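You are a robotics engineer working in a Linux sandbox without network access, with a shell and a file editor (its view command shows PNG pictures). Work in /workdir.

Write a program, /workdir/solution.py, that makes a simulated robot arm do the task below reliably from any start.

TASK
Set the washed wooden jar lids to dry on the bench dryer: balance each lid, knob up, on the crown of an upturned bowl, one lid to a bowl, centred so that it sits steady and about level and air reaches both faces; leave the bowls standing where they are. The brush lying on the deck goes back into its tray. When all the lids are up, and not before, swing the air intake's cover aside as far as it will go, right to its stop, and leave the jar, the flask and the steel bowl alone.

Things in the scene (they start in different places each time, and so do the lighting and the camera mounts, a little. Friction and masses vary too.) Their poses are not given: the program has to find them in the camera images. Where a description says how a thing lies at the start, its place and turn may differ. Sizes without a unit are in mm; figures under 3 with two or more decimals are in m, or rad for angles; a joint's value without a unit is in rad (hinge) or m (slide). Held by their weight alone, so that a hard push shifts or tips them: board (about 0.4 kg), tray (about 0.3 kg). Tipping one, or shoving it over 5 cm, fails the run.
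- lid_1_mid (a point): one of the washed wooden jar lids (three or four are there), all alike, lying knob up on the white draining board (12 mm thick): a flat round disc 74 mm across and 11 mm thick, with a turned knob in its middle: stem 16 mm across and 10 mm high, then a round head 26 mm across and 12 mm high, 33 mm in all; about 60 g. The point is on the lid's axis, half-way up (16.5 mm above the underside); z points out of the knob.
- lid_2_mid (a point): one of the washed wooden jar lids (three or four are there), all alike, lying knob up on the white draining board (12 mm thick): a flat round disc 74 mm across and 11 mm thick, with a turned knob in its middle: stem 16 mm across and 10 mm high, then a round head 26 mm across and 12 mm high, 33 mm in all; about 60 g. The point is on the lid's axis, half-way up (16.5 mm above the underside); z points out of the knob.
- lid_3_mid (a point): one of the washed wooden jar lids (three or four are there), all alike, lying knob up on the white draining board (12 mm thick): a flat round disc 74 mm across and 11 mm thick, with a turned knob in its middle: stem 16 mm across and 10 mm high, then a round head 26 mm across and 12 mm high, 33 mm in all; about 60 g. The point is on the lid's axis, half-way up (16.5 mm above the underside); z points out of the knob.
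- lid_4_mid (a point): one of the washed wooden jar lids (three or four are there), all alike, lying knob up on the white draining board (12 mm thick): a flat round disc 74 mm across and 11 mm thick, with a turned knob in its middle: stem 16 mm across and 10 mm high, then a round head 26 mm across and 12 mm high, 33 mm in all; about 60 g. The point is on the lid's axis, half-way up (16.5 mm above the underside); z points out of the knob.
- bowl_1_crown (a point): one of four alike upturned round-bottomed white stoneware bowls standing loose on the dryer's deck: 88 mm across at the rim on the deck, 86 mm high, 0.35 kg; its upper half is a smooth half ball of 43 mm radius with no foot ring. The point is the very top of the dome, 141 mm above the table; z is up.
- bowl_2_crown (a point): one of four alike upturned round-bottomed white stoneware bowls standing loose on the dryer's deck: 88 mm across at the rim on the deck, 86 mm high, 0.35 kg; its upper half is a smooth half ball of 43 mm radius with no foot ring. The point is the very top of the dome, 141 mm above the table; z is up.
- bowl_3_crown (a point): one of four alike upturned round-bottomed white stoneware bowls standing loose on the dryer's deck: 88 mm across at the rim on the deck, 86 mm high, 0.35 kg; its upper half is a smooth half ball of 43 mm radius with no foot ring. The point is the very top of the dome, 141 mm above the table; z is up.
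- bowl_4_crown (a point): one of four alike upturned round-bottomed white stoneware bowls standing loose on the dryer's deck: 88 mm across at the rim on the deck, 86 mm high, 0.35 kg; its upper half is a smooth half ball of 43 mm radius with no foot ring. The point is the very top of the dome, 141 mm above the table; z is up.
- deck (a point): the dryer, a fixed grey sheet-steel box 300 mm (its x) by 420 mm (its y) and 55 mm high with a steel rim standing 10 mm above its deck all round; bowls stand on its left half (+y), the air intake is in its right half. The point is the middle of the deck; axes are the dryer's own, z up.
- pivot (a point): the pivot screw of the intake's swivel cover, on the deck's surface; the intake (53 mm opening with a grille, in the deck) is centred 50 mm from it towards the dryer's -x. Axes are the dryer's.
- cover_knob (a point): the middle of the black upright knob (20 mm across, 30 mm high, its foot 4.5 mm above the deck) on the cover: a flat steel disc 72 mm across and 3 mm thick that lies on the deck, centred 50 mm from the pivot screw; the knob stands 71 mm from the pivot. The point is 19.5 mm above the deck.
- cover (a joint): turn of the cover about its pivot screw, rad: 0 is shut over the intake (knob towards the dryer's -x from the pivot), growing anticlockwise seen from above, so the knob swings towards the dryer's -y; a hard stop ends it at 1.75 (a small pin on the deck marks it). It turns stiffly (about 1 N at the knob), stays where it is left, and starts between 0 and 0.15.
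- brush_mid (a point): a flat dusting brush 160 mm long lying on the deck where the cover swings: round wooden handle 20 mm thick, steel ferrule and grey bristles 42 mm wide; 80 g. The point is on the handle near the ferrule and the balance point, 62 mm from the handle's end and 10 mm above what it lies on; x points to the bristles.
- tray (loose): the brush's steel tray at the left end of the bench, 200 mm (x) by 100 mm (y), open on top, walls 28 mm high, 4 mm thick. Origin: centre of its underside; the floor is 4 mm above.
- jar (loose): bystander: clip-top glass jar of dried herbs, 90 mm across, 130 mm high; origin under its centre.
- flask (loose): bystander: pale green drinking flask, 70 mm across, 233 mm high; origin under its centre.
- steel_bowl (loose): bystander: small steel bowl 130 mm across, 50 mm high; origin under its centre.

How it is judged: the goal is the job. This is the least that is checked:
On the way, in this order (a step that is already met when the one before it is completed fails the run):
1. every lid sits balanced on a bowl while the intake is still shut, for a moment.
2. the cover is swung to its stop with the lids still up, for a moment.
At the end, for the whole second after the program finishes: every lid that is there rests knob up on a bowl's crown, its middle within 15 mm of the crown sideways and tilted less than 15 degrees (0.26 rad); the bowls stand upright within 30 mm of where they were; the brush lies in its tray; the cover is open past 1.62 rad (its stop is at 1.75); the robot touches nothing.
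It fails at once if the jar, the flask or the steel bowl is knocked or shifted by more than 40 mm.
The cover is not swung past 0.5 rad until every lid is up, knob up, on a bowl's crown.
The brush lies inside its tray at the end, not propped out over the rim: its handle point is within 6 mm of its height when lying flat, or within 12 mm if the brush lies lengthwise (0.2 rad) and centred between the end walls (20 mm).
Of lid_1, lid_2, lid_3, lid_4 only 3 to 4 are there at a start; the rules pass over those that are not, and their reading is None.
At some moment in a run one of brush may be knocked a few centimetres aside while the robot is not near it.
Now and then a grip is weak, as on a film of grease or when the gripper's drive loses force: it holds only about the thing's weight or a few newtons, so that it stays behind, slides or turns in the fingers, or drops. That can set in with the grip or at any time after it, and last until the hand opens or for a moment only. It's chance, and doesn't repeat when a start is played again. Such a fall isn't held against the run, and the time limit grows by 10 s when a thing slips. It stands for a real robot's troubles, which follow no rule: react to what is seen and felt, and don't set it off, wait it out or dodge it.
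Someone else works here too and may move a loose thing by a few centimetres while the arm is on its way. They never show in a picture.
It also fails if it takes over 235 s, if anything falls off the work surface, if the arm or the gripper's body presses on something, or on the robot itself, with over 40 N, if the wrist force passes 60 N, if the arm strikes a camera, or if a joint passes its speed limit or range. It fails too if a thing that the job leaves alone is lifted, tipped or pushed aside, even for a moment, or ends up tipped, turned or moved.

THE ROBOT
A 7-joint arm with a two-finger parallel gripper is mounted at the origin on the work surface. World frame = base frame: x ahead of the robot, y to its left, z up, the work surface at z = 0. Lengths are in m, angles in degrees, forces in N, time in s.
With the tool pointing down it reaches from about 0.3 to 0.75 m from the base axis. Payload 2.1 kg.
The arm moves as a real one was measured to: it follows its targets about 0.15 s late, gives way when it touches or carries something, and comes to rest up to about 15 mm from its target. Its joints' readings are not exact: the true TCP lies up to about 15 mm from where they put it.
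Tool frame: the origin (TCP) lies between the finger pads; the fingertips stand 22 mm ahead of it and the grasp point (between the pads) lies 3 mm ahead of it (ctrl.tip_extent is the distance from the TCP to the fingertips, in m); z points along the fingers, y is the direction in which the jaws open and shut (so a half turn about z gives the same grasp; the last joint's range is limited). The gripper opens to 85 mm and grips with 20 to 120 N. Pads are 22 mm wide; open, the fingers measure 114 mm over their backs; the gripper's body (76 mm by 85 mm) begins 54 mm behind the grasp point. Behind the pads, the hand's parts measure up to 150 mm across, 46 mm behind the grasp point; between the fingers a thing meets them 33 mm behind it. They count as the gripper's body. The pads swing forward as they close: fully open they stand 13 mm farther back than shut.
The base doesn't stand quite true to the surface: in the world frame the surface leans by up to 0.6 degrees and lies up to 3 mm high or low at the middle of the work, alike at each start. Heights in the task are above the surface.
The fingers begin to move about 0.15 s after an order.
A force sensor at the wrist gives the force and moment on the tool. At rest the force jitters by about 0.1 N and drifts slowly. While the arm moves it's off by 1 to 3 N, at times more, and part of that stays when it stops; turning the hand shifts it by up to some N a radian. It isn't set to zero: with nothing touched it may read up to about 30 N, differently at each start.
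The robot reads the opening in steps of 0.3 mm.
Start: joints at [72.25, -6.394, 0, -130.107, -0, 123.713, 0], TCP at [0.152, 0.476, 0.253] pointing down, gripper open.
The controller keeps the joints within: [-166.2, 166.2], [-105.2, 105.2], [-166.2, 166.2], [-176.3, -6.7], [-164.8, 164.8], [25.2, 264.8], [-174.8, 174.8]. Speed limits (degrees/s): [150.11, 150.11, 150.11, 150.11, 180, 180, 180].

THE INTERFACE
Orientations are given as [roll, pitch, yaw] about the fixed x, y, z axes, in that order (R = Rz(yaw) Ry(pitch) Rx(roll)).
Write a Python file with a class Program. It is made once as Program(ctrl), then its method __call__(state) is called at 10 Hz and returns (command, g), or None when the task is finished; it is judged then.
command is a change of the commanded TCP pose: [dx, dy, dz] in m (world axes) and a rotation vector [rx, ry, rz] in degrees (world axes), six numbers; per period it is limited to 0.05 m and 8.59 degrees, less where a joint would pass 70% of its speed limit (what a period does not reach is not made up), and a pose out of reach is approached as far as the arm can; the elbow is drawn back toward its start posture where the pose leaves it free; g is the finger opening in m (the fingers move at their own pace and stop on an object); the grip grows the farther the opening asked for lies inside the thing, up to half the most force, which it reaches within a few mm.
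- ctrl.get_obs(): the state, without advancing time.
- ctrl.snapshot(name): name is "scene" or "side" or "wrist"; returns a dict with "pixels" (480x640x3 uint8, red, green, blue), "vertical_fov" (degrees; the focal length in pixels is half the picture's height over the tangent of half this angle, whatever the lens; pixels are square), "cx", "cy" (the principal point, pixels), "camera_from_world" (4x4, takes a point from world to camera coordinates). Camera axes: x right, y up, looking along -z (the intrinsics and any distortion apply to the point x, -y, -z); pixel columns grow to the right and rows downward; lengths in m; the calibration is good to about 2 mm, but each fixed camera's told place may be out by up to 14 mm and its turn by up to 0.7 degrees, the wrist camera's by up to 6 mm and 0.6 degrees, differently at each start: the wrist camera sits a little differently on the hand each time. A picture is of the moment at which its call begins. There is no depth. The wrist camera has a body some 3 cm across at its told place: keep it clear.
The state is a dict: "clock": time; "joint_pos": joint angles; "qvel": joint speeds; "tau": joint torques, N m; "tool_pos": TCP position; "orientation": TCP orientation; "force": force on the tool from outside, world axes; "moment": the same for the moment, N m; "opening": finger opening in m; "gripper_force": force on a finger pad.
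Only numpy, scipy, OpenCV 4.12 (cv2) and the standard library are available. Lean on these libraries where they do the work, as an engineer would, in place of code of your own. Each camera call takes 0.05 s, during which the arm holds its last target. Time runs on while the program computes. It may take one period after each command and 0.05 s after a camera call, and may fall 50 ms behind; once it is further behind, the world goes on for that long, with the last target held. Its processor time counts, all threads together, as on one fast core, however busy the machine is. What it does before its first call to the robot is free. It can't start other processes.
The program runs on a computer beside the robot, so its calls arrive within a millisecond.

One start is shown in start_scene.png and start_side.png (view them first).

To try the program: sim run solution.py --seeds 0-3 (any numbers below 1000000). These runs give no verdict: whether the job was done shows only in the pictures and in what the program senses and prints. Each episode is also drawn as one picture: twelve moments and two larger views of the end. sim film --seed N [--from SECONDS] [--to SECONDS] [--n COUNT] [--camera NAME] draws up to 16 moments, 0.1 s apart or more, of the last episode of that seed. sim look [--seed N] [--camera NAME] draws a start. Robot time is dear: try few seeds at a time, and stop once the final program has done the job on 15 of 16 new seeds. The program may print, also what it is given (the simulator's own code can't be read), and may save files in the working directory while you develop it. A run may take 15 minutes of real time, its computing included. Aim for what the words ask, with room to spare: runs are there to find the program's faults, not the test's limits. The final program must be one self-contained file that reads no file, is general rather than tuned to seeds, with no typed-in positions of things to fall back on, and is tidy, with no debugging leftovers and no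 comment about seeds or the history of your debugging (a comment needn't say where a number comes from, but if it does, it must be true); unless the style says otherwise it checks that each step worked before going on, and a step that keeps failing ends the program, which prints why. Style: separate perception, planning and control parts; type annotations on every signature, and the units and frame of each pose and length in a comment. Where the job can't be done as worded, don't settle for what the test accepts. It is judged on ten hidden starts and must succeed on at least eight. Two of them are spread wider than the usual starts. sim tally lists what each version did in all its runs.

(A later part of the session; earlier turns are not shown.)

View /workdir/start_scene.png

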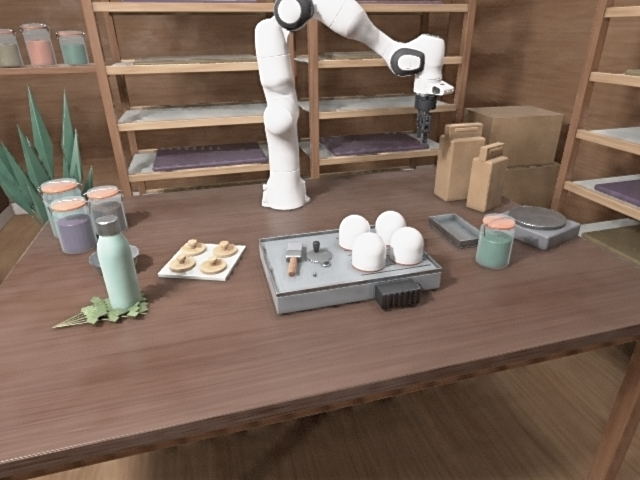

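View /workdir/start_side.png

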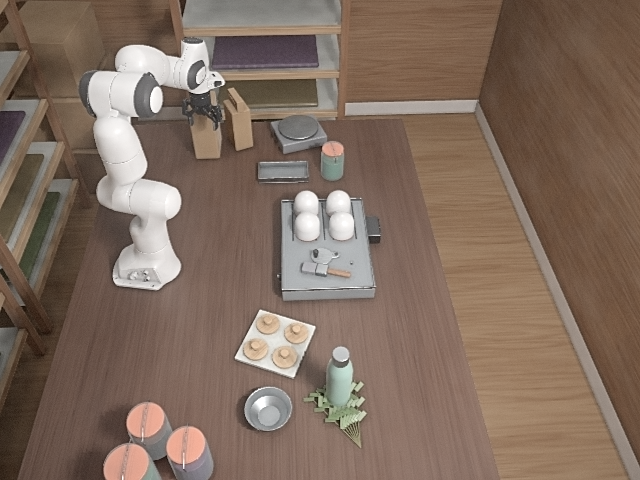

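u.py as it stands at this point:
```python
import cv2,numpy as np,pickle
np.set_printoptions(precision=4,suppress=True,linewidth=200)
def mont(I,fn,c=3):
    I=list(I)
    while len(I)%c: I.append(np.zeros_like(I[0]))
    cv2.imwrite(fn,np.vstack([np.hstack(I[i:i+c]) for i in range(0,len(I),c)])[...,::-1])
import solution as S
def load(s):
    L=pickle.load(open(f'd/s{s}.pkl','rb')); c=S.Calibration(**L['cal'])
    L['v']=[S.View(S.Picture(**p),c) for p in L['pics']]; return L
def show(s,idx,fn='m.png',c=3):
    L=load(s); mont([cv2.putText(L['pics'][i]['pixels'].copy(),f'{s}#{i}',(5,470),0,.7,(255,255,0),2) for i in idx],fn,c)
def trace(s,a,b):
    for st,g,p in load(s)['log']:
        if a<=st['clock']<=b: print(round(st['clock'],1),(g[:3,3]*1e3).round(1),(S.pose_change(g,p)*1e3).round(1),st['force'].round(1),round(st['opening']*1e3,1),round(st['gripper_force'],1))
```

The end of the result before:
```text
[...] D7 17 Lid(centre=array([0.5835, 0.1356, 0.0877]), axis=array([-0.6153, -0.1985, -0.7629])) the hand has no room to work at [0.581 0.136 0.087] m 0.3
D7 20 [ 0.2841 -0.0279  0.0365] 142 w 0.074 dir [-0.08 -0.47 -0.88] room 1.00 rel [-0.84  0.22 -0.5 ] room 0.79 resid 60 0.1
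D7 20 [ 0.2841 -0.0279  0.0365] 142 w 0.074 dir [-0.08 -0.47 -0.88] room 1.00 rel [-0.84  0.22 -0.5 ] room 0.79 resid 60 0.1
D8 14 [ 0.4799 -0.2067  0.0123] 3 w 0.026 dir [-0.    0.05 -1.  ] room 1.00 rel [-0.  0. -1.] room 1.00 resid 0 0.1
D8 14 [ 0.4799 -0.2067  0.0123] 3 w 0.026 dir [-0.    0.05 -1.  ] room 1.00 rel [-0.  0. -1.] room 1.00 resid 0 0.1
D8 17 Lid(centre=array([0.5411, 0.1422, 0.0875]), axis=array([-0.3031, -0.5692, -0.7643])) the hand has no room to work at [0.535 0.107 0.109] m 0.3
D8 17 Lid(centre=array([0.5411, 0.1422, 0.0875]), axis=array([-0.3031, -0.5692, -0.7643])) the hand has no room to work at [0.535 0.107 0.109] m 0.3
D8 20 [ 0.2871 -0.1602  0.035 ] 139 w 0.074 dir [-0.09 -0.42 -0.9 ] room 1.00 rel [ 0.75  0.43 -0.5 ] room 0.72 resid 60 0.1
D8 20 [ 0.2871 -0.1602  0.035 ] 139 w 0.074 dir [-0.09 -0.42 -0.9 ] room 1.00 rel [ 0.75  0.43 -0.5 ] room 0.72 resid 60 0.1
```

```bash
cd /workdir; cat > wk.py <<'E'
from u import *
import sys
for s in sys.argv[1:]:
    log=load(s)['log'];seg=[];n=0
    for st,g,p in log+[({'gripper_force':0},0,0)]:
        if st['gripper_force']>0.05: seg.append((st['clock'],st['gripper_force'],st['opening'],p[2,3]))
        elif seg:
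            a=np.array(seg);seg=[];n+=1
            if (a[1:-1,1]<45).any() or len(a)<12: print(s,'t %.1f-%.1f'%(a[0,0],a[-1,0]),'open %.3f z %.3f'%(a[len(a)//2,2],a[-1,3]),' '.join('%.0f'%x for x in a[:,1]))
    print(s,'grips',n)
E
python3 wk.py 1a 2 3 4 5 D6 D7 D8; python3 -c "
from u import *
I=[]
for s,i in[('D6',21),('D6',23),('D6',14),('D7',20),('D8',20),('1a',30)]:
    v=load(s)['v'][i];I+=[v.picture.pixels,np.dstack([v.lid_wood*255,np.clip(v.yellowness*3000,0,255),(v.yellowness>.035)*255]).astype(np.uint8)]
mont([cv2.resize(i,None,fx=.75,fy=.75) for i in I],'m.png',4)
for s in ['1a',2,3,4,5,'D6','D7','D8']:
  for k in(6,7):
    v=load(s)['v'][k];m=v.outside(*[S.lid_surface(S.Lid(l,S.UP))[48:96] for l in S.find_level_lids(v,.012)])<.5
    hsv=cv2.cvtColor(cv2.blur(v.picture.pixels,(3,3)),cv2.COLOR_RGB2HSV);t=(v.not_table<.1)&(v.clear>0)&(cv2.dilate(np.uint8(m),np.ones((35,35)))==0)
    print(s,np.percentile(v.yellowness[m],[2,50]),np.percentile(v.yellowness[t],[50,95]),np.percentile(hsv[m],[2,50],axis=0).tolist(),np.percentile(hsv[t],[50,95],axis=0).tolist())
"
```

View /workdir/m.png

```text
1a t 25.2-25.2 open 0.036 z 0.086 0
1a t 83.0-91.1 open 0.024 z 0.205 59 59 59 59 59 59 59 59 59 59 59 59 59 59 59 59 59 59 59 59 59 59 59 59 59 59 59 59 59 59 59 59 59 59 59 59 59 59 59 59 59 59 59 59 59 64 60 61 61 61 61 61 61 61 62 62 62 62 62 62 62 62 62 63 63 63 63 63 63 63 62 61 29 10 10 10 10 9 6 2 0
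1a t 107.2-115.4 open 0.024 z 0.204 1 59 59 59 59 59 59 59 59 59 59 59 59 59 59 59 59 59 59 59 59 59 59 59 59 59 59 59 59 59 59 59 59 59 59 59 59 59 59 59 60 60 60 60 60 60 64 61 61 61 62 62 62 62 62 62 62 63 63 63 63 63 63 63 63 63 63 63 63 63 64 63 62 23 7 9 8 9 9 5 2 0
1a grips 6
2 t 21.8-21.8 open 0.042 z 0.092 0
2 t 22.1-22.6 open 0.042 z 0.084 0 0 0 0 0 0
2 t 41.1-47.3 open 0.023 z 0.181 59 59 59 59 59 59 59 59 59 59 59 59 59 59 59 59 59 59 59 59 59 59 59 59 59 59 59 59 59 59 59 59 59 59 59 59 59 59 59 59 59 59 59 59 59 59 59 59 59 59 59 59 59 59 59 6 59 59 59 59 59 59 59
2 t 88.3-88.3 open 0.042 z 0.107 0
2 grips 8
3 t 21.8-22.2 open 0.042 z 0.089 0 0 0 0 0
3 t 23.2-30.1 open 0.019 z 0.028 59 59 23 13 13 13 13 13 13 13 13 13 13 13 13 13 13 13 13 13 13 13 13 13 13 13 13 13 13 13 13 13 13 13 13 13 13 13 13 13 13 13 13 13 13 13 13 13 13 13 13 13 13 13 13 13 13 13 13 13 13 13 13 13 13 13 13 13 13
3 t 30.8-30.8 open 0.042 z 0.030 0
3 t 40.8-47.9 open 0.023 z 0.179 59 59 59 59 59 59 59 59 59 59 59 59 59 59 59 59 59 59 59 59 59 59 59 59 8 33 59 59 59 59 59 59 59 59 59 59 59 59 59 59 59 59 59 59 59 59 59 59 59 59 59 59 59 59 59 59 59 59 59 59 59 59 59 59 59 59 59 59 59 59 59 59
3 t 121.8-121.8 open 0.042 z 0.108 0
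3 grips 10
4 t 21.7-22.1 open 0.042 z 0.092 1 1 1 1 2
4 t 31.3-31.3 open 0.042 z 0.040 0
4 grips 9
5 t 32.5-33.5 open 0.042 z 0.081 0 0 0 0 0 0 0 0 0 0 0
5 t 51.4-58.9 open 0.025 z 0.176 59 59 17 14 14 14 14 14 14 14 14 14 14 14 14 14 14 14 14 14 14 14 14 14 14 14 14 14 14 14 14 14 14 14 14 14 14 14 14 14 14 14 14 14 14 14 14 14 14 14 14 14 14 14 14 14 14 14 14 14 14 14 14 14 14 14 14 14 14 14 14 14 14 14 14 14
5 t 68.8-69.3 open 0.026 z 0.059 59 59 19 2 2 1
5 grips 7
D6 grips 4
D7 grips 3
D8 t 23.2-26.2 open 0.023 z 0.232 1 59 59 59 59 59 59 59 59 59 59 59 60 60 60 60 60 60 60 60 60 60 60 60 60 60 60 60 60 5 59
D8 grips 3
1a [0.0652 0.077 ] [0.0112 0.0161] [[17.0, 69.0, 176.0], [18.0, 80.0, 211.0]] [[11.0, 62.0, 118.0], [13.0, 80.0, 129.0]]
1a [0.072  0.0778] [0.0117 0.0245] [[17.0, 73.0, 164.0], [18.0, 81.0, 202.0]] [[11.0, 63.0, 111.0], [13.0, 74.0, 127.0]]
2 [0.0619 0.0748] [0.0099 0.0187] [[16.0, 74.0, 122.0], [16.0, 88.0, 224.0]] [[10.0, 91.0, 117.0], [11.0, 105.0, 135.0]]
2 [0.0693 0.0783] [0.0094 0.0158] [[16.0, 78.0, 116.0], [16.0, 90.0, 216.0]] [[10.0, 92.0, 111.0], [11.0, 103.0, 138.0]]
3 [0.0644 0.0742] [0.0123 0.0187] [[16.0, 71.0, 134.0], [17.0, 82.0, 229.0]] [[10.0, 89.0, 126.0], [11.0, 101.0, 145.0]]
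3 [0.0696 0.0754] [0.0123 0.0167] [[16.0, 74.0, 129.0], [17.0, 83.0, 230.0]] [[10.0, 89.0, 128.0], [11.0, 98.0, 148.0]]
4 [0.0571 0.0683] [0.0154 0.0216] [[16.0, 69.0, 142.0], [17.0, 77.0, 231.0]] [[11.0, 84.0, 132.0], [12.0, 98.0, 153.0]]
4 [0.0661 0.0715] [0.0157 0.0206] [[16.0, 73.0, 131.0], [17.0, 79.0, 221.0]] [[11.0, 84.0, 126.0], [12.0, 96.0, 146.0]]
5 [0.0584 0.0702] [0.016 0.023] [[16.0, 65.0, 131.0], [17.0, 78.0, 225.0]] [[11.0, 90.0, 121.0], [11.0, 106.0, 140.0]]
5 [0.0664 0.0744] [0.019  0.0253] [[16.0, 70.0, 123.0], [17.0, 81.0, 212.0]] [[11.0, 95.0, 110.0], [11.0, 105.0, 124.0]]
D6 [0.0576 0.0707] [0.0222 0.0286] [[16.0, 70.0, 123.0], [16.0, 84.0, 204.0]] [[12.0, 83.0, 107.0], [12.0, 94.0, 133.0]]
D6 [0.0631 0.0724] [0.0235 0.0302] [[15.0, 73.0, 110.0], [16.0, 86.0, 199.0]] [[12.0, 85.0, 100.0], [13.0, 95.0, 128.0]]
D7 [0.0692 0.0812] [0.0195 0.0281] [[16.0, 76.0, 113.0], [17.0, 90.0, 204.0]] [[11.0, 99.0, 120.0], [11.0, 113.0, 139.0]]
D7 [0.0741 0.0831] [0.0206 0.0277] [[16.0, 79.0, 107.0], [17.0, 91.0, 198.0]] [[11.0, 102.0, 116.0], [11.0, 113.0, 134.0]]
D8 [0.0532 0.0635] [0.0102 0.0222] [[15.0, 67.0, 136.0], [16.0, 81.0, 214.0]] [[10.0, 102.0, 121.0], [10.0, 119.0, 145.0]]
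D8 [0.0597 0.0654] [0.0099 0.0275] [[15.0, 74.0, 130.0], [16.0, 82.0, 212.0]] [[10.0, 102.0, 121.0], [10.0, 117.0, 137.0]]
```

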